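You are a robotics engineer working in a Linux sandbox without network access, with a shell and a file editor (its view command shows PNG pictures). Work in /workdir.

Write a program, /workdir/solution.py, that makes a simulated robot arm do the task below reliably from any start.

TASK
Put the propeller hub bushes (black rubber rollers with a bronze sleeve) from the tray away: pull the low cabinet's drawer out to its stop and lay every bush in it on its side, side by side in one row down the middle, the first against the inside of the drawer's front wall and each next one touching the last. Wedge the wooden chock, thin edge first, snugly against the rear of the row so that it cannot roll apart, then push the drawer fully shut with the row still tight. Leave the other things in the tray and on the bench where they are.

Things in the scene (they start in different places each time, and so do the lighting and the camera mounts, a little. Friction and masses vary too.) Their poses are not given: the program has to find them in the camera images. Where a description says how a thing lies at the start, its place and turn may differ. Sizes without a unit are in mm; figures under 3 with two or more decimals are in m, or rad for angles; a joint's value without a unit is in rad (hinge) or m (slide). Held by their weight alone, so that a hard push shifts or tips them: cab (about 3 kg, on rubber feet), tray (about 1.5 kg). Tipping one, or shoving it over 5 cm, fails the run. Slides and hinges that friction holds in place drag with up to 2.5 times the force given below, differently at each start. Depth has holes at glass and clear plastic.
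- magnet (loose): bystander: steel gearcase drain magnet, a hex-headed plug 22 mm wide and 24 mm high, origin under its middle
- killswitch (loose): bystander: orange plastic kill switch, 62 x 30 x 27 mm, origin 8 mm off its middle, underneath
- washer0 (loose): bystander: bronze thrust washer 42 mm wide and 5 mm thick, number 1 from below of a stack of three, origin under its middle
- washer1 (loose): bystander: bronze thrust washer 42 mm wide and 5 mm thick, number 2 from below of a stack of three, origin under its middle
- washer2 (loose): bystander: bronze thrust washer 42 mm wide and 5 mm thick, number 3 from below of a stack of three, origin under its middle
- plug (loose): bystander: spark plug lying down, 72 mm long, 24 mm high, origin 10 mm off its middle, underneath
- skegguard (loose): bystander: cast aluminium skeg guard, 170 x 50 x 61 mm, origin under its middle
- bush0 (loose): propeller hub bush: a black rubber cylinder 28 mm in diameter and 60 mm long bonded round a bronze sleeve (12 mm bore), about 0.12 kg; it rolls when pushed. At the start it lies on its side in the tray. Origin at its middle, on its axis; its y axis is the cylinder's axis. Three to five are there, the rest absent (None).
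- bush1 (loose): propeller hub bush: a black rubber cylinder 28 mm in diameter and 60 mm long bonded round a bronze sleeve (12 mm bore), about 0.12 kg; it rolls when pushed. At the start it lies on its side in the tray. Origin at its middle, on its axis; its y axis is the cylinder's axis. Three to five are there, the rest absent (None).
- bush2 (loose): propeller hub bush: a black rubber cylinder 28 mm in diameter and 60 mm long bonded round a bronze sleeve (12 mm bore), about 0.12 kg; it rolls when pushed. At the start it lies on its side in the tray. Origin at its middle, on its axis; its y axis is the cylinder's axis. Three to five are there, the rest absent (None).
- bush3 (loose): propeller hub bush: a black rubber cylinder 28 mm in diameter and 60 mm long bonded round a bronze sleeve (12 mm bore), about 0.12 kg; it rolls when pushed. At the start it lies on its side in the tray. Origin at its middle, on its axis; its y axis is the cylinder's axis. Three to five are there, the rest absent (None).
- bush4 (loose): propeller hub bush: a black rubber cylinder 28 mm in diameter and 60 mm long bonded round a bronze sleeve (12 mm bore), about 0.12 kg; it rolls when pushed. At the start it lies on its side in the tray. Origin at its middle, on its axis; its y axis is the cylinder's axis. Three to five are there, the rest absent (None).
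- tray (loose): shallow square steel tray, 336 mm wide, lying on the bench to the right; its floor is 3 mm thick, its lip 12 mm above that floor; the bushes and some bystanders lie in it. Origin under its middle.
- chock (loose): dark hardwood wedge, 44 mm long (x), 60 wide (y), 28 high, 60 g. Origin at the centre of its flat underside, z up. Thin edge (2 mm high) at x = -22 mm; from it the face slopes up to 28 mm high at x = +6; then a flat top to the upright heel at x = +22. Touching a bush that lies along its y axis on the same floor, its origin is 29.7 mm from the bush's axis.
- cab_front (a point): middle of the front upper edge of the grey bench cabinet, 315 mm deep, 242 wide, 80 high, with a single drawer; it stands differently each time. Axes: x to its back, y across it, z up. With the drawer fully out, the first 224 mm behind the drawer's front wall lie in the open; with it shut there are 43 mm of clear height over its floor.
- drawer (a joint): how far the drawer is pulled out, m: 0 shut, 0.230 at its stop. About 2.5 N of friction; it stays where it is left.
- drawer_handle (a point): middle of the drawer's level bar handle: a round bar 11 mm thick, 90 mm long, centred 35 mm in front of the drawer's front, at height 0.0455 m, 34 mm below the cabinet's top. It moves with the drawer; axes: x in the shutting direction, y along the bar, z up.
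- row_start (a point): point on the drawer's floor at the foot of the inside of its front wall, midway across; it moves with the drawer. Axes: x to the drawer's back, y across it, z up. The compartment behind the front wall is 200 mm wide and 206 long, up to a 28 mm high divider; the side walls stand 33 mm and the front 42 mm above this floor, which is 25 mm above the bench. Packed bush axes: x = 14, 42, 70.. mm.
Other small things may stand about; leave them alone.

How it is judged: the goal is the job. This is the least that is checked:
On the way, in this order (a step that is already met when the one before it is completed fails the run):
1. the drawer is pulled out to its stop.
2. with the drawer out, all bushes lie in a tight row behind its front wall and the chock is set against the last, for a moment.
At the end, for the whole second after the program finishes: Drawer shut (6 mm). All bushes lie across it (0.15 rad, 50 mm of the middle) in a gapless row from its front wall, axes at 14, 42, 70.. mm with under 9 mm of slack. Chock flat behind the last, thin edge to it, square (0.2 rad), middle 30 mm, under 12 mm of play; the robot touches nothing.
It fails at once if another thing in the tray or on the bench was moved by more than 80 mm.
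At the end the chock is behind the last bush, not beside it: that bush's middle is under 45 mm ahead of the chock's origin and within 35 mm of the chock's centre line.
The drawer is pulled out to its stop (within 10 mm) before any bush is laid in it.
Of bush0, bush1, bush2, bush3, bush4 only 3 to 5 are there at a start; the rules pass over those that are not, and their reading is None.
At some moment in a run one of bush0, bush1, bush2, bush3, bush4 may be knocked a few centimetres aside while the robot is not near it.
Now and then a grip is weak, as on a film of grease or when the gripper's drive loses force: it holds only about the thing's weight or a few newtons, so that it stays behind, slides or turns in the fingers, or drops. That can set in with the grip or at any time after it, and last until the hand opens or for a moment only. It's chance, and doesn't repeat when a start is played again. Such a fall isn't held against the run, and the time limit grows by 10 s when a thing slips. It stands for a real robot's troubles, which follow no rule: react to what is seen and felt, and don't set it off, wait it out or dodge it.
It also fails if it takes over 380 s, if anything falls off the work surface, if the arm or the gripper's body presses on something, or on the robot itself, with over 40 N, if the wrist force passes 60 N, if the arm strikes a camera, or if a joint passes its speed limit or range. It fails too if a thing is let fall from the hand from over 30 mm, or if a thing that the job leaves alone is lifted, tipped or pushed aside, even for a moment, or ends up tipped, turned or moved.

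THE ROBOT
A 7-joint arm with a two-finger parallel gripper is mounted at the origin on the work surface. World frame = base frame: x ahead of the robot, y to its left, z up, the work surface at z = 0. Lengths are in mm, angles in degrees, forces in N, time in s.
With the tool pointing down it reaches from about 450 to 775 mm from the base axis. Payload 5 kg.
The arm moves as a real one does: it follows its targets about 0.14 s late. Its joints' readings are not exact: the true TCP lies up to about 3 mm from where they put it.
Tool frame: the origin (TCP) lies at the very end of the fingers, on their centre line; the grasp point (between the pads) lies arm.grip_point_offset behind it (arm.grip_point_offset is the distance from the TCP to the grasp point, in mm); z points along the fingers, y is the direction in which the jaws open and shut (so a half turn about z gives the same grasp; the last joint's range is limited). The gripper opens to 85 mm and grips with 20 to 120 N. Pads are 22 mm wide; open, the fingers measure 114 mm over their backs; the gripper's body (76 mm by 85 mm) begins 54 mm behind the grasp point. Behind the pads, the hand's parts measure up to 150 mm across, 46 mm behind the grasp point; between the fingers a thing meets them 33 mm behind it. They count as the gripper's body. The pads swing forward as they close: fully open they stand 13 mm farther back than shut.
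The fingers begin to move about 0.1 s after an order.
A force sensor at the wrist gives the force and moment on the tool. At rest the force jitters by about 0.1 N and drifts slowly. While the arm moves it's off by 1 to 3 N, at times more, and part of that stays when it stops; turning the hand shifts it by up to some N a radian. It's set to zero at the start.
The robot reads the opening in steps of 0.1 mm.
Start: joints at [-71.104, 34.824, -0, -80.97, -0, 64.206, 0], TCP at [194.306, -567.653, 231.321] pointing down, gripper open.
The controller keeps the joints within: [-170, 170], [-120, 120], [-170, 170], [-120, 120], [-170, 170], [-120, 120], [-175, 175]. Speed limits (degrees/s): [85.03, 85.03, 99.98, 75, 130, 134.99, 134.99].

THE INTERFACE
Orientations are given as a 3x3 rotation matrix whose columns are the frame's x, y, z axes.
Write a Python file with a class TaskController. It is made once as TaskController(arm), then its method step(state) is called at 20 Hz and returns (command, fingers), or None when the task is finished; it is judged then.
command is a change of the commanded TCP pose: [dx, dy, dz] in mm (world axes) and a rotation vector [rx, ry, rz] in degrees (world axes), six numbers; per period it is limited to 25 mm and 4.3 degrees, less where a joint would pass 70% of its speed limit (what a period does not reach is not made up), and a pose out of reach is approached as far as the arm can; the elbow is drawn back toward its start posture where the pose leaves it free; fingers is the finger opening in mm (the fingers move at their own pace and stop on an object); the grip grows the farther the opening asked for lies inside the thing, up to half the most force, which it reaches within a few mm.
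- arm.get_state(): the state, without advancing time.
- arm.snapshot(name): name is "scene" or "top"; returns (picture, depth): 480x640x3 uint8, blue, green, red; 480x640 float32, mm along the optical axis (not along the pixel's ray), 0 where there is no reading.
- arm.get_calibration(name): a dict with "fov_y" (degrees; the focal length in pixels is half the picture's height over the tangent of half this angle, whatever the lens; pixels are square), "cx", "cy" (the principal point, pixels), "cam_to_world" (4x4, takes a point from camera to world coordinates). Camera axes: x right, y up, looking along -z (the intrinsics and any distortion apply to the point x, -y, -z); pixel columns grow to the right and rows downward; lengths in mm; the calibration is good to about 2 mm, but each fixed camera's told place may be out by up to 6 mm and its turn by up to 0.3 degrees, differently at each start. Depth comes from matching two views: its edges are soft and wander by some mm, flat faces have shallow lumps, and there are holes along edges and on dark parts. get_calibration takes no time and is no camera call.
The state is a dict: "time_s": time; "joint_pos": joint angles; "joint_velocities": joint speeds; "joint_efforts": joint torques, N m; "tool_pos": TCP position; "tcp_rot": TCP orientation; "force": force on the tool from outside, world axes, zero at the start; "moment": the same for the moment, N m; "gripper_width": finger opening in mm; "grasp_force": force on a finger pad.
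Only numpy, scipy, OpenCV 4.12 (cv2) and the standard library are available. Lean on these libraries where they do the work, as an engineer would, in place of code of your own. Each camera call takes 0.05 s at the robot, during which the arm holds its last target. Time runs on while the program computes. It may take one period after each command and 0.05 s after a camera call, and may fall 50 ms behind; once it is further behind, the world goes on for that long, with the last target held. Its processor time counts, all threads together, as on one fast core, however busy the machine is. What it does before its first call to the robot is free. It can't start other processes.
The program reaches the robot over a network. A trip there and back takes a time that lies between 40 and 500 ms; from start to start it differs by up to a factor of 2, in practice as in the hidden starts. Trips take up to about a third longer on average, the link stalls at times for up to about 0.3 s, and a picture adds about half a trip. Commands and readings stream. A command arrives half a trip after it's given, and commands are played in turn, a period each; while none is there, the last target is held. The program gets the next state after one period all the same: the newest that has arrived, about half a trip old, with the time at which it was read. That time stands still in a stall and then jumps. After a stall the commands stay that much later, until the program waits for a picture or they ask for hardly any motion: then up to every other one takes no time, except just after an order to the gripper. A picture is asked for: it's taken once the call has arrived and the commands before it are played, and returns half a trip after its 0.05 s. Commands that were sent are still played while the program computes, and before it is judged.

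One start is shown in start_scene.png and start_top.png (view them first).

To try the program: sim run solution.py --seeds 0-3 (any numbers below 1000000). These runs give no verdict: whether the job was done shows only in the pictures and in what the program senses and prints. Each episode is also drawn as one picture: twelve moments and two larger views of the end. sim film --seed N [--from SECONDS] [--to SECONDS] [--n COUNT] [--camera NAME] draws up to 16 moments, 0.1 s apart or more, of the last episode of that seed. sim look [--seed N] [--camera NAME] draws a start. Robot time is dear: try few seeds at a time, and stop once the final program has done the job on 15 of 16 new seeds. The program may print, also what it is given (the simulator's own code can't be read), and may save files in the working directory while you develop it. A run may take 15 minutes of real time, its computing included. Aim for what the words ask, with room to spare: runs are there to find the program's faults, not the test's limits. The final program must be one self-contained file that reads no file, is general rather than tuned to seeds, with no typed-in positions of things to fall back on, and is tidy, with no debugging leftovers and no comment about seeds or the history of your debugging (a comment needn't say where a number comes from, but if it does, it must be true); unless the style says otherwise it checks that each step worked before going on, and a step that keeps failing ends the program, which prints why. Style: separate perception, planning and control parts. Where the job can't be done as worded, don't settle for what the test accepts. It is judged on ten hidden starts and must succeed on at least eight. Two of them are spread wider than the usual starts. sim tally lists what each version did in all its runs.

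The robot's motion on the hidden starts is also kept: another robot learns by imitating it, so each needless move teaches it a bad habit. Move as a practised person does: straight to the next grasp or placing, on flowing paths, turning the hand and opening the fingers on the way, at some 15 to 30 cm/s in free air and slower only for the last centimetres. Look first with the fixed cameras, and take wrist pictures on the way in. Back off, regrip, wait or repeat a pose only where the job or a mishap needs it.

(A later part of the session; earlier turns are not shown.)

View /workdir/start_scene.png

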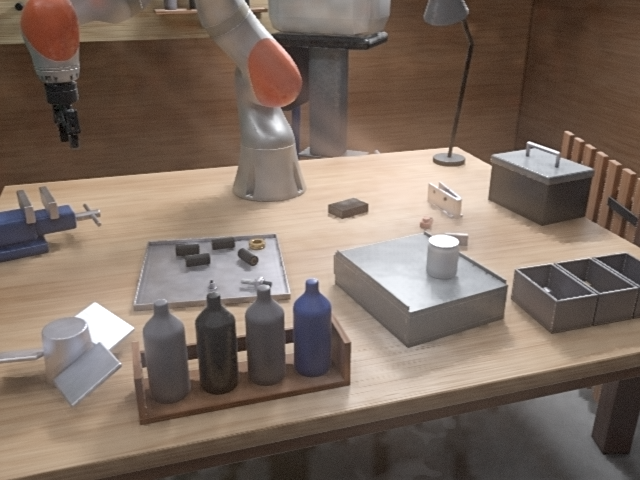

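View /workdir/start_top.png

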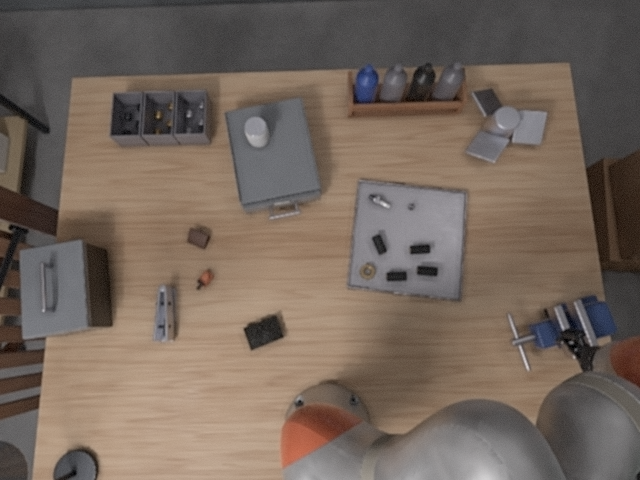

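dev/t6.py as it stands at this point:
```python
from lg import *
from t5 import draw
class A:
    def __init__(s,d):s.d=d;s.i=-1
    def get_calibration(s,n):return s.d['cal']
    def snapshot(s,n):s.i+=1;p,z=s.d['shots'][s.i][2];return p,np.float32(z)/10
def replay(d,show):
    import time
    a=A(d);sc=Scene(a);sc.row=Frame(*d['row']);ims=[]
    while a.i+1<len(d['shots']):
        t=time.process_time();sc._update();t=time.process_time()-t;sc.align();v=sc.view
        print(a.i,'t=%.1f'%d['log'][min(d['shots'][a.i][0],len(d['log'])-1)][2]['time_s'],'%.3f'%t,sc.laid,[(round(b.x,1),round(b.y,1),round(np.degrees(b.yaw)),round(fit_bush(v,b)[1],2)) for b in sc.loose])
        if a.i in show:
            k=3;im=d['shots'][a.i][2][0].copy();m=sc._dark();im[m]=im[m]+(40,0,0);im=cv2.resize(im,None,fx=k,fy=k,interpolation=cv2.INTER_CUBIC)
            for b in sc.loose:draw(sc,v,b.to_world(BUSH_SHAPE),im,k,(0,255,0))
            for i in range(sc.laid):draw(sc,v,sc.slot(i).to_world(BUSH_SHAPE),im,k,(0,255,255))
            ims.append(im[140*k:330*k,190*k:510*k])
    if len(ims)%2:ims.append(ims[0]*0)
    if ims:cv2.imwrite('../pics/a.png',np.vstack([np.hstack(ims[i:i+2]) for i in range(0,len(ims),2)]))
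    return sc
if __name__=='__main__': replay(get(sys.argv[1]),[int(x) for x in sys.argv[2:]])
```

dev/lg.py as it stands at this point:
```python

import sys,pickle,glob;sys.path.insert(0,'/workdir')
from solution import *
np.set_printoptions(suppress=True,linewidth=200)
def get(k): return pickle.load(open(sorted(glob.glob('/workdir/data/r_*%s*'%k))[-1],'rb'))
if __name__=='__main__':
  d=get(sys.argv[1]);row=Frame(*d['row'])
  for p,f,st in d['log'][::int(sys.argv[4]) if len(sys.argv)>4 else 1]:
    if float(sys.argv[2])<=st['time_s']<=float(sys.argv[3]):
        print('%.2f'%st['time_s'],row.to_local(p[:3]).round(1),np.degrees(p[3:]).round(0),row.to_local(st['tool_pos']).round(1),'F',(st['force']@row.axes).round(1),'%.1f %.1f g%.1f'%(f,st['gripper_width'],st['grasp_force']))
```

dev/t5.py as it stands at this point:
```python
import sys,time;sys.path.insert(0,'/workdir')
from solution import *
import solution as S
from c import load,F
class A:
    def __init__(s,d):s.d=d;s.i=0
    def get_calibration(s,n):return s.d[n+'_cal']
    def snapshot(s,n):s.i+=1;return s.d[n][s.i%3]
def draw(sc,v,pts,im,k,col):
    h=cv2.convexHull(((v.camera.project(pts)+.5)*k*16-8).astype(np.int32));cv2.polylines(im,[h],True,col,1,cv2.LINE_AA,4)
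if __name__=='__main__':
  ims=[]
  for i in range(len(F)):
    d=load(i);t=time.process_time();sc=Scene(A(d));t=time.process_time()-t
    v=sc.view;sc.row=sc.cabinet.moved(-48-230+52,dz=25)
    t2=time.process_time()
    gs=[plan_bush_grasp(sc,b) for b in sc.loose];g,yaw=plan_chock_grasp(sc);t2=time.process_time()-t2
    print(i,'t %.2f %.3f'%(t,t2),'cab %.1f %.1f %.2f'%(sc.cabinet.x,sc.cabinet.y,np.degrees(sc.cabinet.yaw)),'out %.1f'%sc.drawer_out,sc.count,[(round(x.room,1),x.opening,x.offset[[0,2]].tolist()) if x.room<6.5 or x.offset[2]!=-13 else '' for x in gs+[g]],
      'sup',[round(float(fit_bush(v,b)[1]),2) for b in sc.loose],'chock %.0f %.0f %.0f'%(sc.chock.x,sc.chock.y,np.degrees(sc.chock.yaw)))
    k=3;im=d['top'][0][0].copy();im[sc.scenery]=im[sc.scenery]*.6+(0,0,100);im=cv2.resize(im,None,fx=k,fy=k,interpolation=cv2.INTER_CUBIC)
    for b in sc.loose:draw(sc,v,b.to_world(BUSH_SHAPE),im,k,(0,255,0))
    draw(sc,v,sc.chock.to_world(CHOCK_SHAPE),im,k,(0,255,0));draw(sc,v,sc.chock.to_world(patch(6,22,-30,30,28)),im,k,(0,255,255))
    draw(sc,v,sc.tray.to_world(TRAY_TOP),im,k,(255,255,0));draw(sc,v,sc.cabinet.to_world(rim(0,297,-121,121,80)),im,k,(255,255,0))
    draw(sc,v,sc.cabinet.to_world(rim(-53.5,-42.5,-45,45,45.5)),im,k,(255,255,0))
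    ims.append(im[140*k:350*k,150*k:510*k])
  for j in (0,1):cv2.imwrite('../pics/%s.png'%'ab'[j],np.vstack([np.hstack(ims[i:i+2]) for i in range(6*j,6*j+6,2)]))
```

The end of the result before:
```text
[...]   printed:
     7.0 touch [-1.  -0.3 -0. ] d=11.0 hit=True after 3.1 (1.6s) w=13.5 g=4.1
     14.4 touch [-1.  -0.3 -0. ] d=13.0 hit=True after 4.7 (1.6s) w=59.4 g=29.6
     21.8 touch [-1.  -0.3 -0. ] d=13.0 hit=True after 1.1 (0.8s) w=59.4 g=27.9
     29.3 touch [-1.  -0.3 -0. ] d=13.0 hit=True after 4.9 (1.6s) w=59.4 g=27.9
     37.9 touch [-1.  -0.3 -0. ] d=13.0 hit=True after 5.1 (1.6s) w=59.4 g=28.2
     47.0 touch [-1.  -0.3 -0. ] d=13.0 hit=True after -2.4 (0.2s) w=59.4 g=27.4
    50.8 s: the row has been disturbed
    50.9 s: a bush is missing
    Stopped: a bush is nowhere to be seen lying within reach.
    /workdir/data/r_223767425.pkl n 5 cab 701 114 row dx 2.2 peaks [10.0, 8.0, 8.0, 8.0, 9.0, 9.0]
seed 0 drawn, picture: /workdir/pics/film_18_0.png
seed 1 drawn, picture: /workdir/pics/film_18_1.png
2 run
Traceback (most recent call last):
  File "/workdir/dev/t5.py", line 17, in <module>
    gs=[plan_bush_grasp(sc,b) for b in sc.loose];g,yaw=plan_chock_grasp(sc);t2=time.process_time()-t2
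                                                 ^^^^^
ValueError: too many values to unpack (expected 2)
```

```bash
cd /workdir/dev; sed -i 's/g,yaw=plan_chock/g=plan_chock/' t5.py; python3 t6.py 767425 5 6 8 10 12 14 | sed 's/np.float64//g'; cp ../pics/a.png ../pics/b.png; python3 t6.py 777324 8 9 10 11 13 15 | sed 's/np.float64//g'; python3 lg.py 777324 22.3 23.6; echo;python3 lg.py 777324 26.3 28.0; echo; python3 lg.py 777324 51.2 57.0 2
```

View /workdir/pics/a.png

View /workdir/pics/b.png

```text
3 t=8.7 0.037 0 [((614.8), (-180.2), -45, (0.66)), ((552.0), (-339.8), -71, (0.75)), ((416.0), (-264.7), -68, (0.75)), ((409.3), (-369.6), -90, (0.75)), ((408.7), (-181.3), 41, (0.75))]
4 t=11.4 0.020 0 [((614.8), (-180.2), -45, (0.03)), ((552.0), (-339.8), -71, (0.6)), ((416.0), (-264.7), -68, (0.1)), ((409.3), (-369.6), -90, (0.28)), ((408.7), (-181.3), 41, (0.02))]
5 t=16.1 0.036 0 [((552.0), (-339.8), -71, (0.7)), ((416.0), (-264.7), -68, (0.62)), ((409.3), (-369.6), -90, (0.77)), ((408.7), (-181.3), 41, (0.48))]
6 t=18.8 0.029 1 [((552.0), (-339.8), -71, (0.68)), ((416.0), (-264.7), -68, (0.15)), ((409.3), (-369.6), -90, (0.16)), ((408.7), (-181.3), 41, (0.16))]
7 t=22.8 0.033 1 [((552.0), (-339.8), -71, (0.63)), ((416.0), (-264.7), -68, (0.7)), ((409.3), (-369.6), -90, (0.69)), ((408.7), (-181.3), 41, (0.03))]
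8 t=25.9 0.056 2 [((552.0), (-339.8), -71, (0.48)), ((416.0), (-264.7), -68, (0.07)), ((409.3), (-369.6), -90, (0.16))]
9 t=31.0 0.031 2 [((552.0), (-339.8), -71, (0.63)), ((409.3), (-369.6), -90, (0.67))]
10 t=34.3 0.021 3 [((552.0), (-339.8), -71, (0.12)), ((409.3), (-369.6), -90, (0.05))]
11 t=39.6 0.023 3 [((409.3), (-369.6), -90, (0.66))]
12 t=43.2 0.021 4 [((409.3), (-369.6), -90, (0.2))]
13 t=47.3 0.021 4 []
14 t=50.3 0.021 3 []
15 t=50.9 0.020 3 []
16 t=53.9 0.018 3 []
17 t=56.7 0.021 3 []
18 t=56.7 0.017 3 []
3 t=8.6 0.040 0 [((599.4), (-175.7), 77, (0.61)), ((567.0), (-271.4), -78, (0.71)), ((547.1), (-362.2), 27, (0.52)), ((419.5), (-242.0), -40, (0.7))]
4 t=11.6 0.066 0 [((599.4), (-175.7), 77, (0.64)), ((567.0), (-271.4), -78, (0.66)), ((547.1), (-362.2), 27, (0.55)), ((419.5), (-242.0), -40, (0.21))]
5 t=16.5 0.033 0 [((599.4), (-175.7), 77, (0.64)), ((567.0), (-271.4), -78, (0.66)), ((547.1), (-362.2), 27, (0.57))]
6 t=19.6 0.062 1 [((600.1), (-173.1), 77, (0.17)), ((568.2), (-268.9), -78, (0.08)), ((548.7), (-359.8), 27, (0.63))]
7 t=23.2 0.075 1 [((568.2), (-268.9), -78, (0.63)), ((551.2), (-361.2), 30, (0.3))]
8 t=26.5 0.021 2 [((568.2), (-268.9), -78, (0.05)), ((551.2), (-361.2), 30, (0.23))]
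9 t=29.9 0.101 2 [((565.9), (-270.2), -79, (0.49)), ((548.9), (-360.4), 28, (0.65))]
10 t=29.9 0.026 2 [((565.9), (-270.2), -79, (0.64)), ((548.9), (-360.4), 28, (0.58))]
11 t=33.5 0.022 2 [((565.9), (-270.2), -79, (0.22)), ((548.9), (-360.4), 28, (0.18))]
12 t=38.2 0.031 2 [((548.9), (-360.4), 28, (0.68))]
13 t=41.8 0.020 3 [((548.9), (-360.4), 28, (0.23))]
14 t=46.1 0.023 3 []
15 t=49.0 0.021 4 []
16 t=57.0 0.019 4 []
22.33 [48.3 -0.  21. ] [6. 0. 0.] [49.2 -6.1 58.2] F [-2.3  0.7 -0.6] 58.9 59.4 g28.1
22.38 [48.3 -0.  17.6] [6. 0. 0.] [48.8 -3.3 51.1] F [-3.5  0.4 -2.1] 58.9 59.4 g28.1
22.43 [48.3 -0.  14.2] [6. 0. 0.] [48.5 -1.8 44.5] F [-3.5  0.1 -2.1] 58.9 59.4 g28.1
22.49 [48.3 -0.  11.2] [6. 0. 0.] [48.4 -0.9 38.2] F [-4.2 -1.1 -1.9] 58.9 59.4 g28.1
22.53 [48.3 -0.   9.2] [6. 0. 0.] [48.3 -0.5 34.4] F [-3.4 -0.8 -1.7] 58.9 59.4 g28.1
22.58 [48.3 -0.   7.2] [6. 0. 0.] [48.3 -0.3 30.3] F [-3.9 -1.  -1.2] 58.9 59.4 g28.1
22.64 [48.3 -0.   5.3] [6. 0. 0.] [48.3 -0.1 25.9] F [-4.2 -1.5 -1.1] 58.9 59.4 g28.1
22.68 [47.9  0.   3.5] [6. 0. 0.] [48.3 -0.1 22.9] F [-3.7 -1.7 -1. ] 58.9 59.4 g28.1
22.74 [46.6 -0.   2.9] [6. 0. 0.] [48.3 -0.  18.8] F [-3.6 -1.2 -0.6] 58.9 59.4 g28.1
22.78 [45.1 -0.   2.9] [6. 0. 0.] [48.3 -0.  16.1] F [-3.6 -1.5 -2.2] 58.9 59.4 g28.1
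22.83 [44.3 -0.   2.9] [6. 0. 0.] [48.2 -0.  13.2] F [-2.7 -0.8 -1.8] 58.9 59.4 g28.1
22.88 [44.3 -0.   2.9] [6. 0. 0.] [48.2 -0.  10.7] F [-3.  -0.8 -1.4] 58.9 59.4 g28.1
22.93 [44.3 -0.   2.9] [6. 0. 0.] [48.2 -0.   8.5] F [-3.7 -0.4 -1.1] 58.9 59.4 g28.1
22.98 [44.3 -0.   2.9] [6. 0. 0.] [48.  -0.   6.5] F [-3.7 -1.2 -2. ] 58.9 59.4 g28.1
23.03 [44.3 -0.   2.9] [6. 0. 0.] [47.5 -0.   5. ] F [-3.1 -1.2 -1.2] 58.9 59.4 g28.1
23.08 [47.  -0.   2.9] [6. 0. 0.] [47.  -0.   4.1] F [ 4.8 -1.5  3.9] 76.0 59.4 g28.6
23.14 [47.  -0.   2.9] [6. 0. 0.] [46.8 -0.   3.9] F [10.2 -1.8  7.6] 76.0 59.4 g29.0
23.18 [47.  -0.   3.8] [6. 0. 0.] [46.8  0.   3.8] F [12.3 -1.8  7.2] 76.0 59.4 g29.0
23.57 [47.  -0.   6.3] [6. 0. 0.] [46.9 -0.   2.9] F [-3.1 -1.3  0.1] 76.0 76.0 g0.0

26.32 [  37.9 -404.6  -21. ] [-78.   0.   0.] [  37.8 -404.6    1.6] F [ 0.3 -0.4 -0.6] 76.0 76.0 g0.0
26.38 [  37.9 -404.6  -20.3] [-78.   0.   0.] [  37.8 -404.6   -2.9] F [ 0.6 -1.3  0.2] 58.9 76.0 g0.0
26.42 [  37.9 -404.6  -20.3] [-78.   0.   0.] [  37.8 -404.6   -5.9] F [ 0.7 -0.7  0. ] 58.9 76.0 g0.0
26.47 [  37.9 -404.6  -20.3] [-78.   0.   0.] [  37.8 -404.6   -9.4] F [ 0.6 -0.2  0.1] 58.9 76.0 g0.0
26.84 [  37.9 -404.6  -20.3] [-78.   0.   0.] [  37.9 -404.6  -20. ] F [-2.3  1.5 10.1] 58.9 59.4 g27.8
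26.89 [  37.9 -404.6  -19.5] [-78.   0.   0.] [  37.9 -404.7  -20. ] F [-2.6  1.6 10.9] 58.9 59.4 g27.9
26.92 [  37.9 -404.6  -16.9] [-78.   0.   0.] [  37.8 -404.7  -20. ] F [-3.1  1.  11.2] 58.9 59.4 g28.0
26.92 [  37.9 -404.6  -12.7] [-78.   0.   0.] [  37.8 -404.7  -20. ] F [-3.1  1.  11.2] 58.9 59.4 g28.0
26.92 [  37.9 -404.6   -6.7] [-78.   0.   0.] [  37.8 -404.7  -20. ] F [-3.1  1.  11.2] 58.9 59.4 g28.0
26.92 [  37.9 -404.6    0.9] [-78.   0.   0.] [  37.8 -404.7  -20. ] F [-3.1  1.  11.2] 58.9 59.4 g28.0
27.14 [  37.9 -404.6    9.7] [-78.   0.   0.] [  37.9 -404.6  -20.3] F [ 0.7 -0.2 -0.1] 58.9 59.8 g6.4
27.19 [  37.9 -404.6   18.6] [-78.   0.   0.] [  37.9 -404.7  -20.3] F [ 0.4 -0.3  0.3] 58.9 59.9 g6.0
27.24 [  37.9 -404.6   27.4] [-78.   0.   0.] [  37.9 -404.7  -20.3] F [ 0.3 -0.2  0.3] 58.9 59.9 g5.9
27.29 [  37.9 -404.6   36.3] [-78.   0.   0.] [  37.9 -404.6  -20.3] F [ 0.4 -0.3  0.2] 58.9 59.9 g5.9
27.35 [  37.9 -404.1   45.1] [-78.   0.   0.] [  37.9 -404.6  -20.2] F [ 0.7 -0.1 -1. ] 58.9 59.9 g5.8
27.40 [  38.1 -402.6   53.8] [-78.   0.   0.] [  37.8 -404.6  -19.7] F [ 0.6 -0.2 -1.2] 58.9 59.9 g5.7
27.44 [  38.4 -399.6   62.2] [-77.   0.   0.] [  37.8 -404.5  -18.6] F [ 0.5 -0.1 -1.5] 58.9 59.9 g5.5
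27.49 [  38.8 -394.9   69.6] [-76.   0.   0.] [  37.7 -404.5  -16. ] F [ 0.6  0.5 -1. ] 58.9 59.9 g5.0
27.55 [  39.6 -387.7   75.4] [-74.   0.   0.] [  37.7 -404.5  -11.3] F [ 0.8  0.4 -2.3] 58.9 59.9 g4.1
27.59 [  40.5 -378.2   79. ] [-73.   0.   0.] [  37.7 -404.5   -6.6] F [ 0.1  0.9 -1.2] 58.9 59.8 g3.1
27.65 [  41.7 -367.    80. ] [-70.   0.   0.] [  37.8 -404.5    1.5] F [-0.4 -0.3 -0.6] 58.9 59.3 g4.3
27.69 [  42.6 -358.    80.8] [-68.   0.   0.] [  37.9 -404.6    8. ] F [ 0.2 -0.3 -1.3] 58.9 58.9 g0.0
27.75 [  43.3 -351.2   81.4] [-67.   0.   0.] [  37.9 -404.6   17.8] F [ 0.  -0.1  0.5] 58.9 58.9 g0.0
27.80 [  43.7 -346.7   81.8] [-66.   0.   0.] [  38.  -404.6   26.4] F [ 1.1  0.7 -0.1] 58.9 58.9 g0.0
27.84 [  44.  -344.5   82. ] [-66.   0.   0.] [  38.  -404.3   33.6] F [-0.5 -0.5  0.5] 58.9 58.9 g0.0
27.89 [  44.  -344.5   82. ] [-66.   0.   0.] [  38.2 -403.5   42.3] F [ 0.8 -1.4 -0.1] 76.0 58.9 g0.0
27.95 [  44.  -344.5   82. ] [-66.   0.   0.] [  38.3 -401.4   52.2] F [-0.1 -1.8  0.6] 76.0 58.9 g0.0
27.99 [  44.  -344.5   82. ] [-66.   0.   0.] [  38.6 -398.8   58.8] F [ 0.3 -1.4  0.8] 76.0 58.9 g0.0

51.25 [145.7   0.   33.2] [6. 0. 0.] [135.5  62.   80. ] F [-2.5 -0.9  0.3] 58.9 59.4 g25.9
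51.35 [145.7   0.   26.2] [6. 0. 0.] [139.9  37.   78.1] F [-2.7 -2.   0.7] 58.9 59.4 g25.9
51.46 [145.7   0.   19.3] [6. 0. 0.] [143.3  16.5  69.5] F [-2.5 -3.   0.3] 58.9 59.4 g25.9
51.55 [145.7   0.   12.6] [6. 0. 0.] [144.9   6.6  57.4] F [-3.1 -2.1 -1.2] 58.9 59.4 g25.9
51.65 [145.7   0.    8.5] [6. 0. 0.] [145.4   1.9  44.1] F [-3.4 -1.8 -2.1] 58.9 59.4 g25.9
51.76 [145.7   0.    4.6] [6. 0. 0.] [145.6   0.5  33.5] F [-3.8 -1.5 -1.1] 58.9 59.4 g25.9
51.86 [145.7   0.    3.7] [6. 0. 0.] [145.6   0.2  25.8] F [-3.7 -2.  -0.7] 58.9 59.4 g25.9
51.96 [145.7   0.    3.7] [6. 0. 0.] [145.7   0.   18.8] F [-4.  -1.5 -1.7] 58.9 59.4 g25.9
52.06 [145.7   0.    3.7] [6. 0. 0.] [145.6   0.   12.9] F [-3.5 -0.9 -0.9] 58.9 59.4 g25.9
52.16 [145.7   0.    3.7] [6. 0. 0.] [145.7   0.    8.6] F [-5.3 -2.1 26.4] 58.9 59.4 g28.8
52.26 [145.7   0.    7.6] [6. 0. 0.] [146.5   0.    6.4] F [-7.5 -2.4 27.3] 76.0 59.4 g29.4
52.35 [145.7   0.    7.6] [6. 0. 0.] [146.2   0.    5. ] F [-9.  -2.3 23.6] 76.0 59.4 g29.0
52.46 [145.7   0.    7.6] [6. 0. 0.] [146.3   0.    4.8] F [-8.2 -3.6 27.4] 76.0 59.4 g29.3
52.55 [145.7   0.    7.6] [6. 0. 0.] [146.3   0.    4.8] F [-7.7 -3.1 26. ] 76.0 59.4 g29.5
52.65 [145.7   0.    7.6] [6. 0. 0.] [146.2   0.    6.1] F [-3.4 -1.1 -0.1] 76.0 62.9 g0.0
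52.75 [145.7   0.    7.6] [6. 0. 0.] [145.7   0.    7.1] F [-3.3 -1.1 -0.1] 76.0 75.5 g0.0
52.85 [145.7   0.    7.1] [6. 0. 0.] [145.7   0.    7.5] F [-3.  -1.3 -0. ] 76.0 76.0 g0.0
52.95 [145.7   0.    4.3] [6. 0. 0.] [145.7   0.    7.6] F [-3.3 -1.4 -0. ] 76.0 76.0 g0.0
53.06 [145.7   0.    1.5] [6. 0. 0.] [145.7   0.    7.6] F [-3.1 -1.3 -0. ] 76.0 76.0 g0.0
53.15 [145.7   0.    1.7] [6. 0. 0.] [145.7   0.    7.6] F [-3.3 -1.2 -0. ] 58.9 76.0 g0.0
53.26 [145.7   0.    1.7] [6. 0. 0.] [145.7   0.    7.5] F [-3.4 -1.4  0.2] 58.9 76.0 g0.0
53.35 [145.7   0.    1.7] [6. 0. 0.] [145.7   0.    6.4] F [-3.2 -0.9  0.2] 58.9 76.0 g0.0
53.45 [145.7   0.    1.7] [6. 0. 0.] [145.7   0.    4.1] F [-3.7 -1.3  0.7] 58.9 76.0 g0.0
53.56 [145.7   0.    1.7] [6. 0. 0.] [145.6   0.    2.1] F [-3.3 -1.5 -0.5] 58.9 76.0 g0.0
53.65 [145.7   0.    1.7] [6. 0. 0.] [145.7  -0.    1.8] F [-3.2 -1.3  0.1] 58.9 65.6 g0.0
53.75 [145.4   0.    2.1] [6. 0. 0.] [145.7  -0.    1.9] F [-5.2 -1.6  5.2] 58.9 59.4 g29.3
53.86 [142.8   0.    2.1] [6. 0. 0.] [145.7   0.    1.9] F [-5.1 -1.5  5.3] 58.9 59.4 g29.3
53.95 [140.2   0.    2.1] [6. 0. 0.] [145.7   0.    1.9] F [-4.9 -1.5  5.3] 58.9 59.4 g29.3
54.06 [137.6   0.    2.1] [6. 0. 0.] [145.7   0.    1.9] F [-5.3 -1.5  5.4] 58.9 59.4 g29.3
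54.16 [137.2   0.    2.1] [6. 0. 0.] [145.7   0.    1.9] F [-2.4 -1.4  1.5] 58.9 59.4 g29.3
54.25 [137.2   0.    2.1] [6. 0. 0.] [144.7  -0.    2. ] F [-3.1 -1.2 -0.4] 58.9 59.4 g29.5
54.35 [137.2   0.    2.1] [6. 0. 0.] [142.6   0.    2. ] F [-3.1 -1.1 -0.5] 58.9 59.4 g29.5
54.46 [137.2   0.    2.1] [6. 0. 0.] [139.9   0.    2.1] F [-3.6 -1.  -1.1] 58.9 59.4 g29.5
54.56 [136.7   0.    2.1] [6. 0. 0.] [138.2   0.    2.1] F [-3.2 -1.2 -0.7] 58.9 59.4 g29.5
54.65 [136.2   0.    2.1] [6. 0. 0.] [137.5   0.    2.1] F [-2.8 -1.4 -1.1] 58.9 59.4 g29.5
54.75 [135.7   0.    2.1] [6. 0. 0.] [137.4   0.    2.1] F [-2.  -1.2 -1.4] 58.9 59.4 g29.5
54.85 [135.2   0.    2.1] [6. 0. 0.] [137.3   0.    2.1] F [-2.3 -1.4 -1.6] 58.9 59.4 g29.6
54.95 [135.    0.    2.1] [6. 0. 0.] [137.1  -0.    2.1] F [-2.4 -1.2 -1.9] 58.9 59.4 g29.6
55.05 [134.5   0.    2.1] [6. 0. 0.] [136.7   0.    2.1] F [-2.9 -1.2 -2. ] 58.9 59.4 g29.6
55.16 [134.2   0.    2.1] [6. 0. 0.] [136.2  -0.    2.1] F [-2.4 -1.5 -1.9] 58.9 59.4 g29.6
55.25 [133.7   0.    2.1] [6. 0. 0.] [135.7  -0.    2.1] F [-2.4 -1.1 -1.7] 58.9 59.4 g29.6
55.35 [133.2   0.    2.1] [6. 0. 0.] [135.4  -0.    2.1] F [ 0.1 -1.5 -2.8] 58.9 59.4 g29.6
55.46 [132.7   0.    2.1] [6. 0. 0.] [134.9  -0.    2.1] F [-0.  -1.2 -2.6] 58.9 59.4 g29.6
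55.55 [132.2   0.    2.1] [6. 0. 0.] [134.4  -0.    2.1] F [-0.1 -1.4 -2.7] 58.9 59.4 g29.6
55.65 [131.7   0.    2.1] [6. 0. 0.] [133.9  -0.    2.1] F [-0.3 -1.5 -2.6] 58.9 59.4 g29.6
55.76 [131.2   0.    2.1] [6. 0. 0.] [133.4  -0.    2.1] F [-0.1 -1.3 -2.6] 58.9 59.4 g29.6
55.86 [130.7   0.    2.1] [6. 0. 0.] [132.9  -0.    2.1] F [-0.6 -1.4 -2.5] 58.9 59.4 g29.6
55.95 [130.2   0.    2.1] [6. 0. 0.] [132.4  -0.    2.1] F [-0.5 -1.5 -2.5] 58.9 59.4 g29.6
56.05 [129.7   0.    2.1] [6. 0. 0.] [131.9  -0.    2.1] F [-0.6 -1.5 -2.4] 58.9 59.4 g29.6
56.16 [129.2   0.    2.1] [6. 0. 0.] [131.3  -0.    2.1] F [-0.7 -1.4 -2.6] 58.9 59.4 g29.6
56.25 [128.7   0.    2.1] [6. 0. 0.] [130.9  -0.    2.1] F [-0.7 -1.6 -2.7] 58.9 59.4 g29.6
56.36 [128.2   0.    2.1] [6. 0. 0.] [130.3  -0.    2.1] F [-0.5 -1.5 -2.6] 58.9 59.4 g29.6
56.45 [127.7   0.    2.1] [6. 0. 0.] [129.9  -0.    2.1] F [-0.9 -1.6 -2.5] 58.9 59.4 g29.6
56.55 [127.2   0.    2.1] [6. 0. 0.] [129.4  -0.    2.1] F [-0.1 -1.6 -2.5] 58.9 59.4 g29.6
56.66 [126.7   0.    2.1] [6. 0. 0.] [128.9  -0.    2.1] F [ 0.2 -1.3 -2.4] 58.9 59.4 g29.7
56.75 [126.5   0.    2.1] [6. 0. 0.] [128.5  -0.    2.1] F [ 0.5 -1.6 -2. ] 58.9 59.4 g29.8
56.86 [126.    0.    2.1] [6. 0. 0.] [127.9  -0.    2.1] F [ 0.2 -1.5 -2.4] 58.9 59.4 g29.8
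56.95 [126.    0.    2.1] [6. 0. 0.] [127.5  -0.    2.1] F [ 0.1 -1.3 -2.2] 58.9 59.4 g29.8
```

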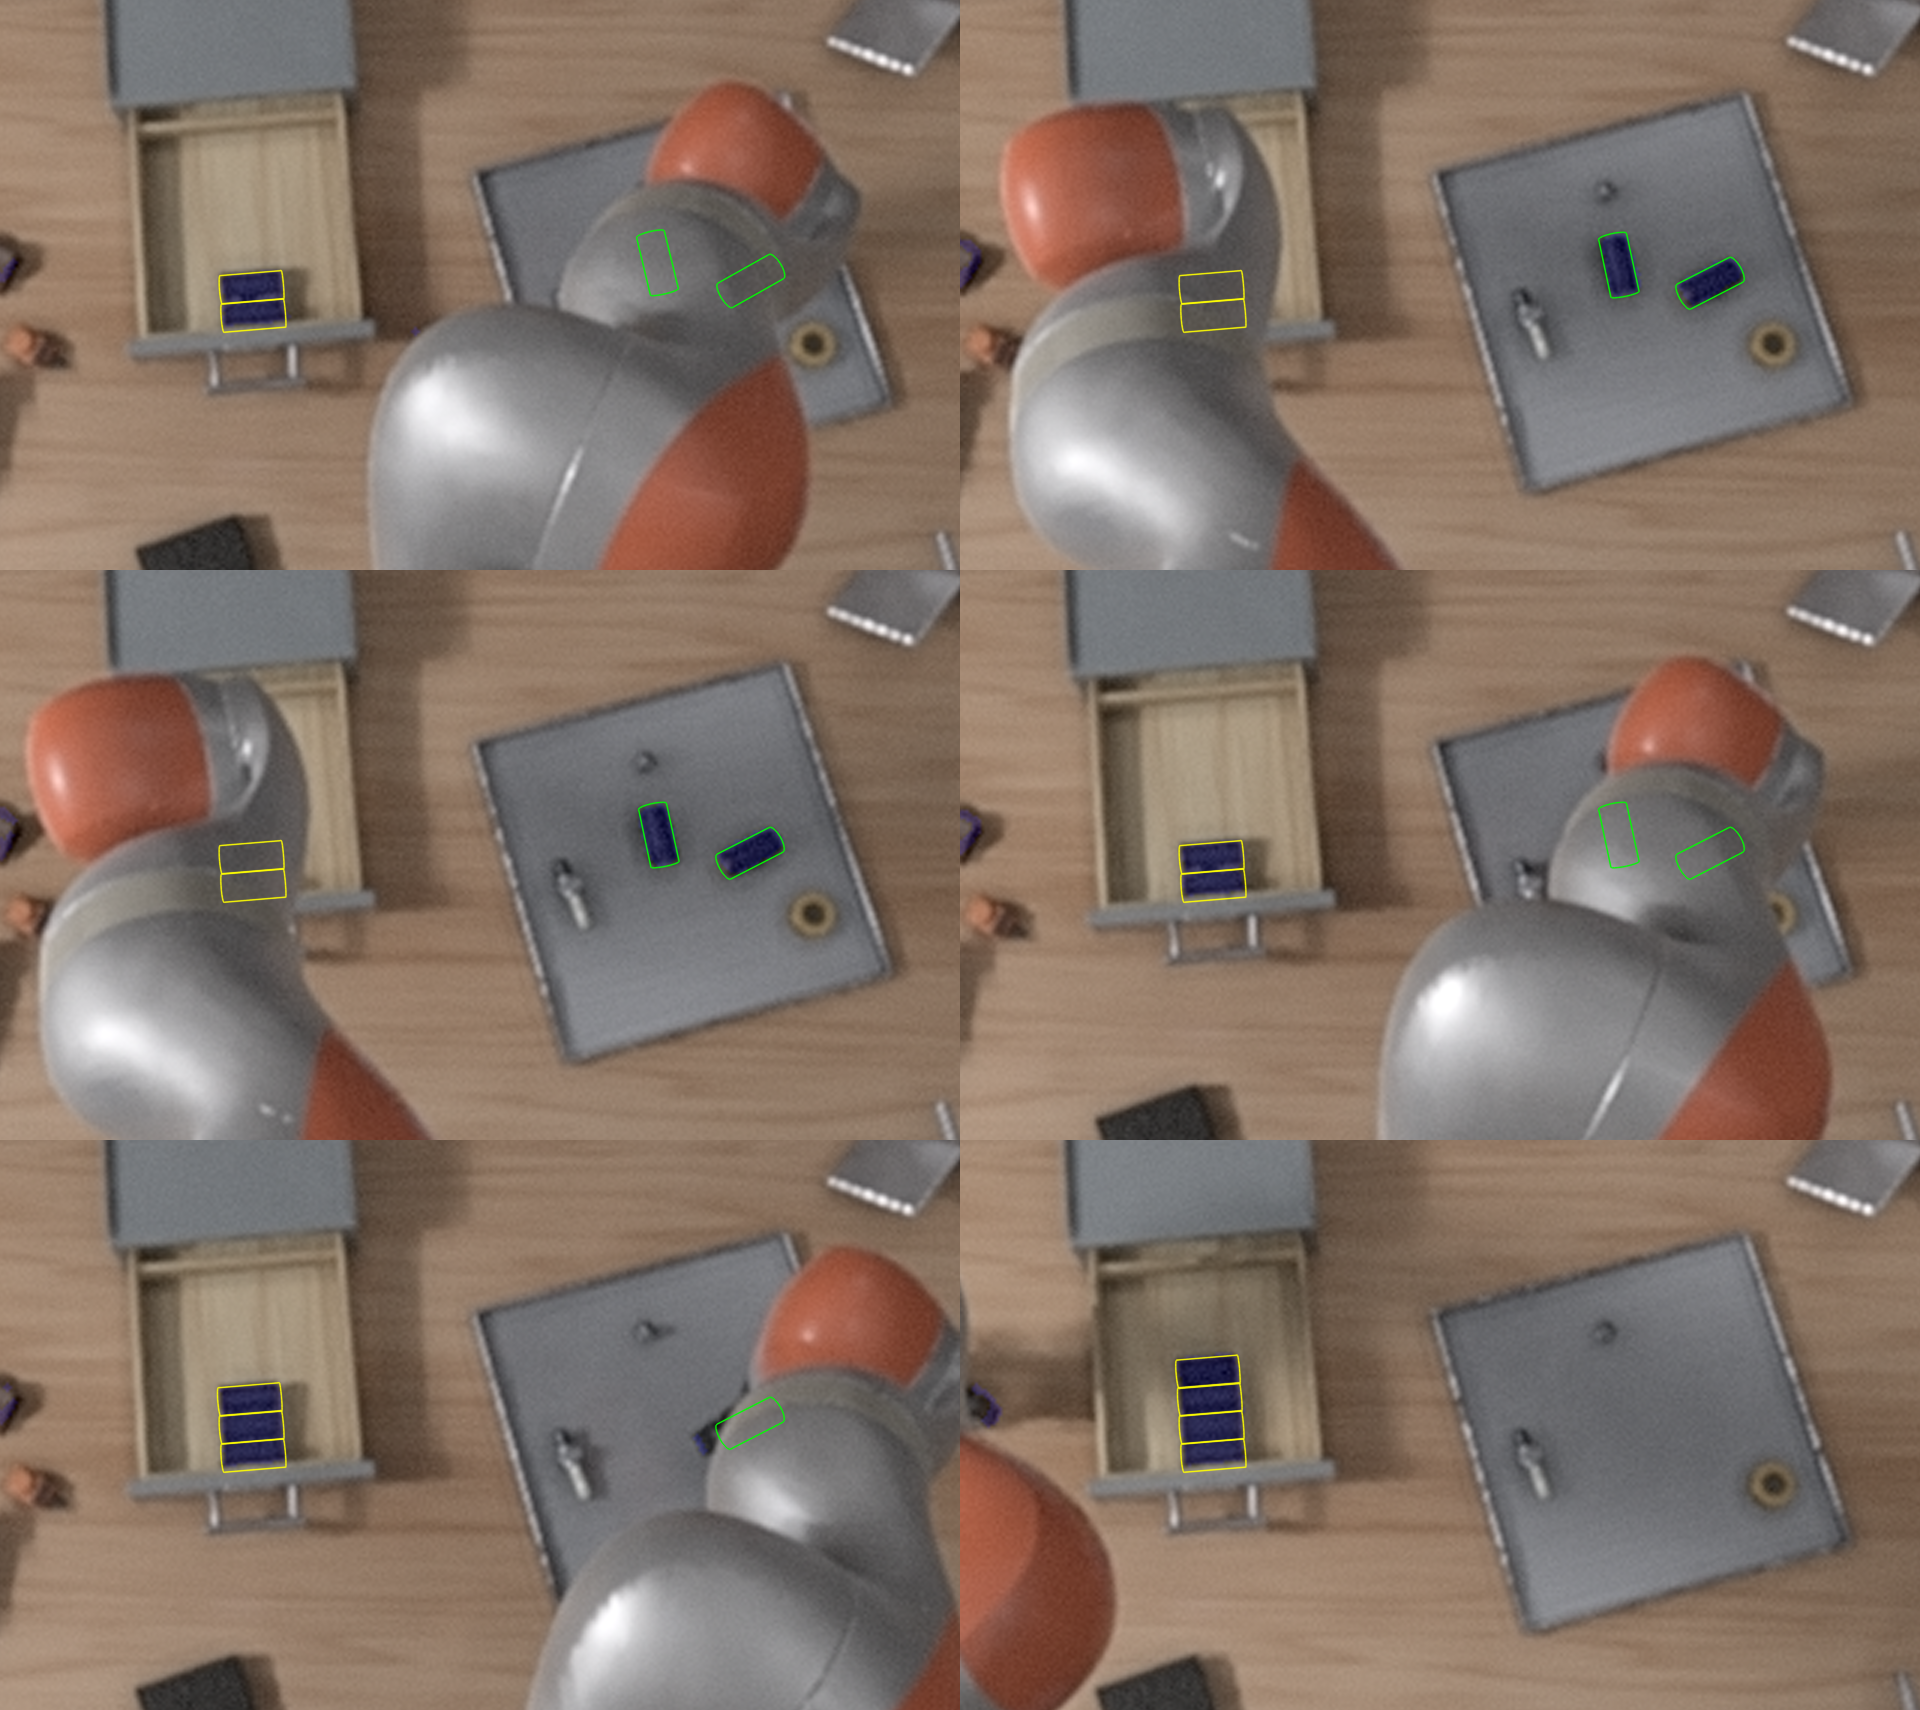

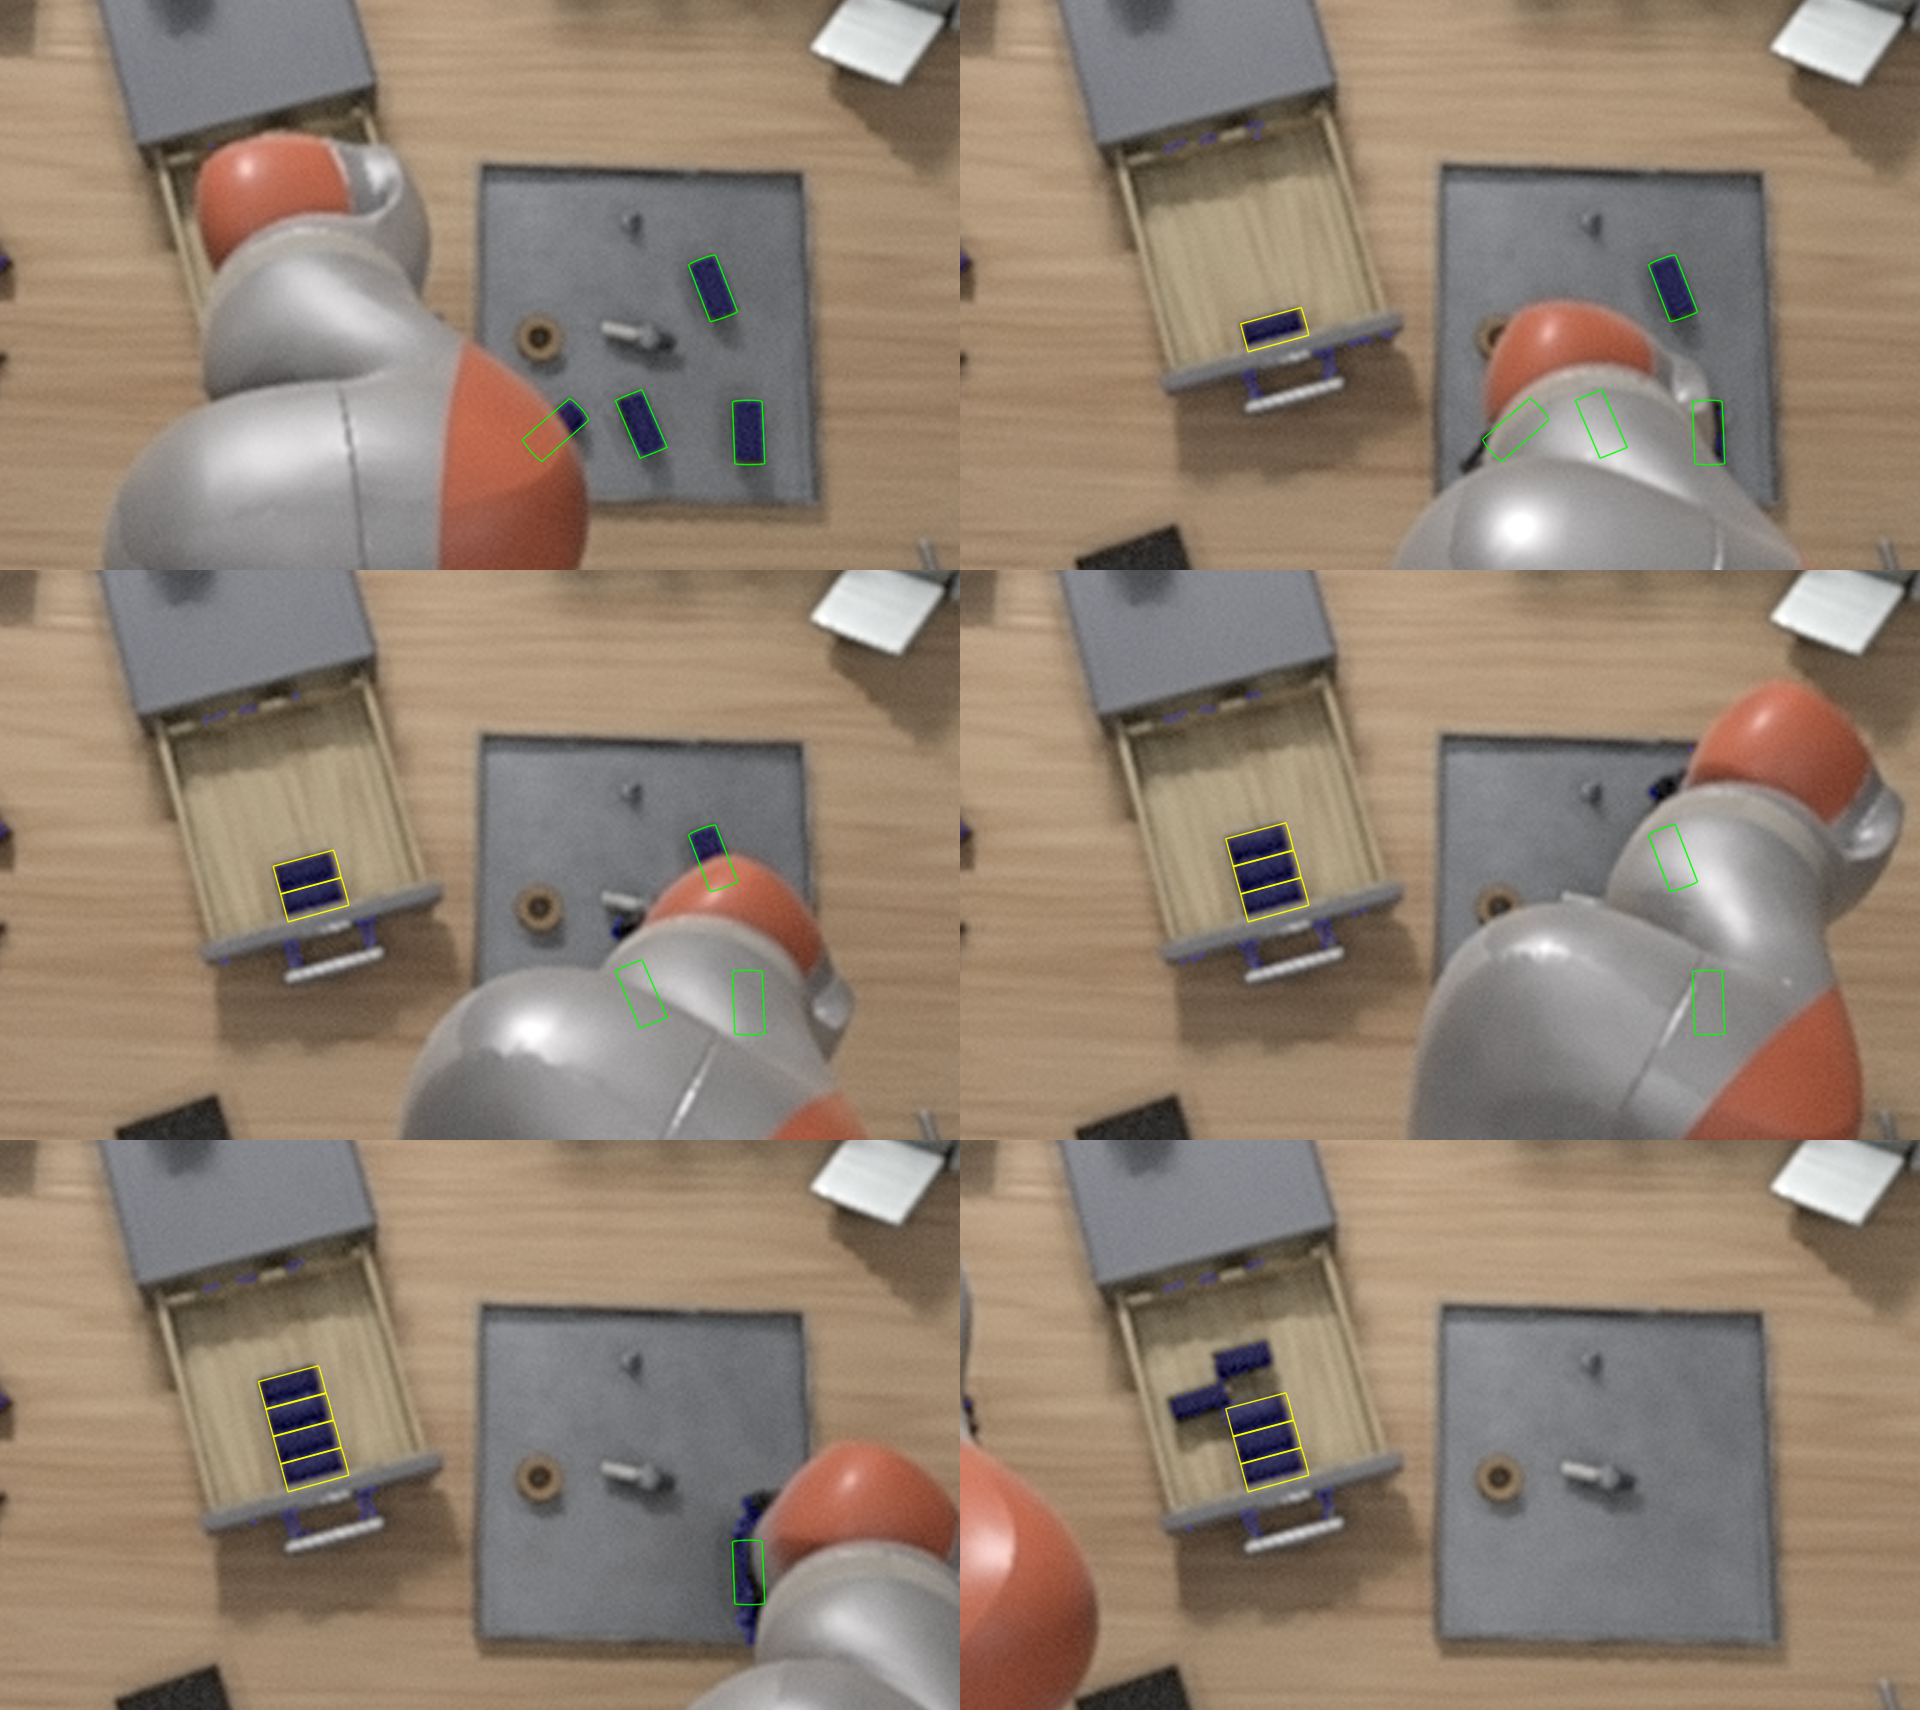

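```bash
cd /workdir/dev; cat > t7.py <<'E'
from t6 import *
for key,k in (('777324',4),('767425',4)):
    d=get(key);a=A(d);sc=Scene(a);v0=sc.view;a.i=k-1;v1=View(sc.camera,[a.snapshot('top')])
    cab=sc.cabinet
    xs=np.arange(-70,-25,.25)
    for nm,ys in(('bar',np.arange(-25,26,1.)),):
        p0=v0.sample(v0.warmth,cab.to_world(grid(xs,ys,45.5))).mean(1);p1=v1.sample(v1.warmth,cab.to_world(grid(xs-230,ys,45.5))).mean(1)
        print('bar',xs[ndimage.gaussian_filter1d(p0,10)[:130].argmin()],xs[ndimage.gaussian_filter1d(p1,10)[:130].argmin()])
    t=sc.tray;o=np.arange(-12,12,.25)
    for ax in(0,1):
      r=[]
      for sg in(-1,1):
        g=grid(sg*(168+o),np.arange(-140,140,2.),15)
        if ax:g=g[...,[1,0,2]]
        p=v0.sample(v0.warmth,t.to_world(g)).mean(1);r.append(o[ndimage.gaussian_filter1d(p,6,order=1).argmax()])
      print('tray',np.degrees(t.yaw).round(),ax,r)
    r=[]
    for sg in(-1,1):
        p=v0.sample(v0.warmth,cab.to_world(grid(np.arange(20,280,2.),sg*(121+o),86))).mean(0);r.append(o[ndimage.gaussian_filter1d(p,6,order=1).argmax()])
    print('cab',r)
d=get('767425');a=A(d);sc=Scene(a);sc.row=Frame(*d['row']);a.i=13;sc._update();v=sc.view
for b in blobs(sc._dark(),50):print(len(b[0]),np.median(v.warmth[b]),np.percentile(v.height[b],75),np.median(v.grey[b]))
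a.i=5;sc._update();v=sc.view;ys=np.arange(-42,42.1,2);print(v.sample(v.blue,sc.slot(0).to_world(grid(range(-4,9),ys,14))).mean(0).round())
d=get('777324');row=Frame(*d['row'])
for p,f,st in d['log']:
    if 48.8<st['time_s']<50 or 54.3<st['time_s']<55.7:print('%.2f'%st['time_s'],row.to_local(st['tool_pos']).round(1),(st['force']@row.axes).round(1),(st['moment']@row.axes/.19).round(1),st['gripper_width'].__round__(1),round(st['grasp_force'],1))
E
python3 t7.py;  sim film --seed 0 --from 48.5 --to 53 --n 12 --camera scene
```

```text
bar -49.5 -49.25
tray -75.0 0 [np.float64(4.5), np.float64(0.75)]
tray -75.0 1 [np.float64(0.0), np.float64(-4.5)]
cab [np.float64(3.0), np.float64(2.75)]
bar -47.25 -48.0
tray 90.0 0 [np.float64(-3.75), np.float64(0.5)]
tray 90.0 1 [np.float64(-8.0), np.float64(0.25)]
cab [np.float64(-3.25), np.float64(-3.5)]
837 0.046153847 51.330997 40.511997
[112. 110. 109. 110. 110. 106.  96.  79.  54.  29.  16.  17.  21.  23.  26.  27.  26.  26.  27.  28.  28.  28.  27.  29.  28.  28.  29.  29.  29.  29.  26.  23.  20.  18.  17.  30.  59.  90. 110.
 118. 120. 118. 114.]
48.83 [100.7 264.6  -1. ] [-2.7 -0.5 -0.7] [0.1 0.5 0.1] 76.0 0.0
48.88 [100.8 264.7  -5.5] [-2.3 -0.7 -0.3] [0.  0.3 0.1] 76.0 0.0
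48.93 [100.8 264.7  -9.1] [-1.9 -0.9 -0.2] [0.1 0.4 0.1] 76.0 0.0
48.98 [100.8 264.7 -12.6] [-1.6 -1.1  0.4] [0.1 0.4 0.1] 76.0 0.0
49.35 [100.9 264.8 -22.9] [-3.7 -0.8  8.7] [-1.1  2.   0. ] 59.4 29.9
49.40 [100.9 264.7 -22.9] [-3.9 -1.5  9.2] [-1.8  2.3 -0. ] 59.4 30.0
49.46 [100.9 264.7 -22.9] [-3.7 -2.1  9.6] [-2.4  2.2  0.1] 59.4 30.1
49.50 [100.9 264.7 -22.9] [-3.7 -2.1  9.8] [-2.5  2.3  0. ] 59.4 30.1
49.56 [100.9 264.7 -22.9] [-3.9 -2.1  9.9] [-2.5  2.3  0. ] 59.4 30.1
49.61 [100.9 264.8 -22.9] [-4.2 -1.4 10. ] [-1.7  2.8  0. ] 59.4 30.1
49.65 [100.9 264.7 -22.9] [-3.2 -0.6  5.5] [-1.1  1.4 -0. ] 59.4 29.8
49.71 [100.8 264.7 -22.6] [-2.2 -0.4 -1.2] [0.  0.4 0. ] 59.4 30.1
49.76 [100.6 264.6 -21.2] [-2.4 -0.6 -1.6] [0.  0.4 0.1] 59.4 30.1
49.81 [100.6 264.6 -18.5] [-2.  -0.7 -2. ] [0.  0.3 0. ] 59.4 30.1
49.85 [100.6 264.6 -15. ] [-2.3  0.2 -2.5] [-0.   0.3  0.1] 59.4 30.1
49.91 [100.6 264.6  -8.4] [-1.9  0.4 -2.4] [0.  0.4 0.1] 59.4 30.1
49.95 [100.6 264.7  -2.5] [-2.7  0.8 -1.7] [-0.1  0.4  0.1] 59.4 30.1
54.35 [142.6   0.    2. ] [-3.1 -1.1 -0.5] [-0.2  0.6  0.1] 59.4 29.5
54.40 [141.3   0.    2. ] [-3.  -1.1 -0.4] [-0.2  0.6  0.2] 59.4 29.5
54.46 [139.9   0.    2.1] [-3.6 -1.  -1.1] [-0.2  0.6  0.2] 59.4 29.5
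54.50 [138.9   0.    2.1] [-3.5 -1.  -0.9] [-0.2  0.7  0.2] 59.4 29.5
54.56 [138.2   0.    2.1] [-3.2 -1.2 -0.7] [-0.3  0.5  0.1] 59.4 29.5
54.60 [137.8   0.    2.1] [-2.4 -1.4 -1.1] [-0.2 -0.6  0. ] 59.4 29.5
54.65 [137.5   0.    2.1] [-2.8 -1.4 -1.1] [-0.2 -0.3  0.1] 59.4 29.5
54.71 [137.4   0.    2.1] [-2.1 -1.1 -1.4] [-0.2 -1.1  0.1] 59.4 29.5
54.75 [137.4   0.    2.1] [-2.  -1.2 -1.4] [-0.2 -1.1  0.1] 59.4 29.5
54.81 [137.3  -0.    2.1] [-2.3 -1.3 -1.5] [-0.2 -0.8  0.1] 59.4 29.6
54.85 [137.3   0.    2.1] [-2.3 -1.4 -1.6] [-0.2 -0.7  0.2] 59.4 29.6
54.90 [137.2   0.    2.1] [-2.2 -1.2 -1.7] [-0.1 -0.6  0.2] 59.4 29.6
54.95 [137.1  -0.    2.1] [-2.4 -1.2 -1.9] [-0.2 -0.6  0.1] 59.4 29.6
55.00 [136.9   0.    2.1] [-2.4 -1.1 -1.8] [-0.1 -0.7  0.2] 59.4 29.6
55.05 [136.7   0.    2.1] [-2.9 -1.2 -2. ] [-0.2 -0.6  0.1] 59.4 29.6
55.10 [136.5  -0.    2.1] [-2.4 -1.3 -2. ] [-0.2 -0.6  0.1] 59.4 29.6
55.16 [136.2  -0.    2.1] [-2.4 -1.5 -1.9] [-0.2 -0.7  0.2] 59.4 29.6
55.20 [136.   -0.    2.1] [-2.3 -1.2 -1.8] [-0.2 -0.6  0.1] 59.4 29.6
55.25 [135.7  -0.    2.1] [-2.4 -1.1 -1.7] [-0.2 -0.7  0.1] 59.4 29.6
55.30 [135.5  -0.    2.1] [-1.1 -1.5 -2.3] [-0.2 -2.1  0.1] 59.4 29.6
55.35 [135.4  -0.    2.1] [ 0.1 -1.5 -2.8] [-0.3 -3.5  0.1] 59.4 29.6
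55.41 [135.1  -0.    2.1] [ 0.1 -1.3 -2.5] [-0.3 -3.4  0.1] 59.4 29.6
55.46 [134.9  -0.    2.1] [-0.  -1.2 -2.6] [-0.3 -3.2  0.1] 59.4 29.6
55.50 [134.7  -0.    2.1] [-0.  -1.4 -2.5] [-0.2 -3.2  0.2] 59.4 29.6
55.55 [134.4  -0.    2.1] [-0.1 -1.4 -2.7] [-0.2 -3.1  0.1] 59.4 29.6
55.60 [134.2  -0.    2.1] [-0.2 -1.4 -2.7] [-0.2 -3.   0.2] 59.4 29.6
55.65 [133.9  -0.    2.1] [-0.3 -1.5 -2.6] [-0.3 -3.   0.1] 59.4 29.6
picture: /workdir/dev/pics/part_0_0.png
```

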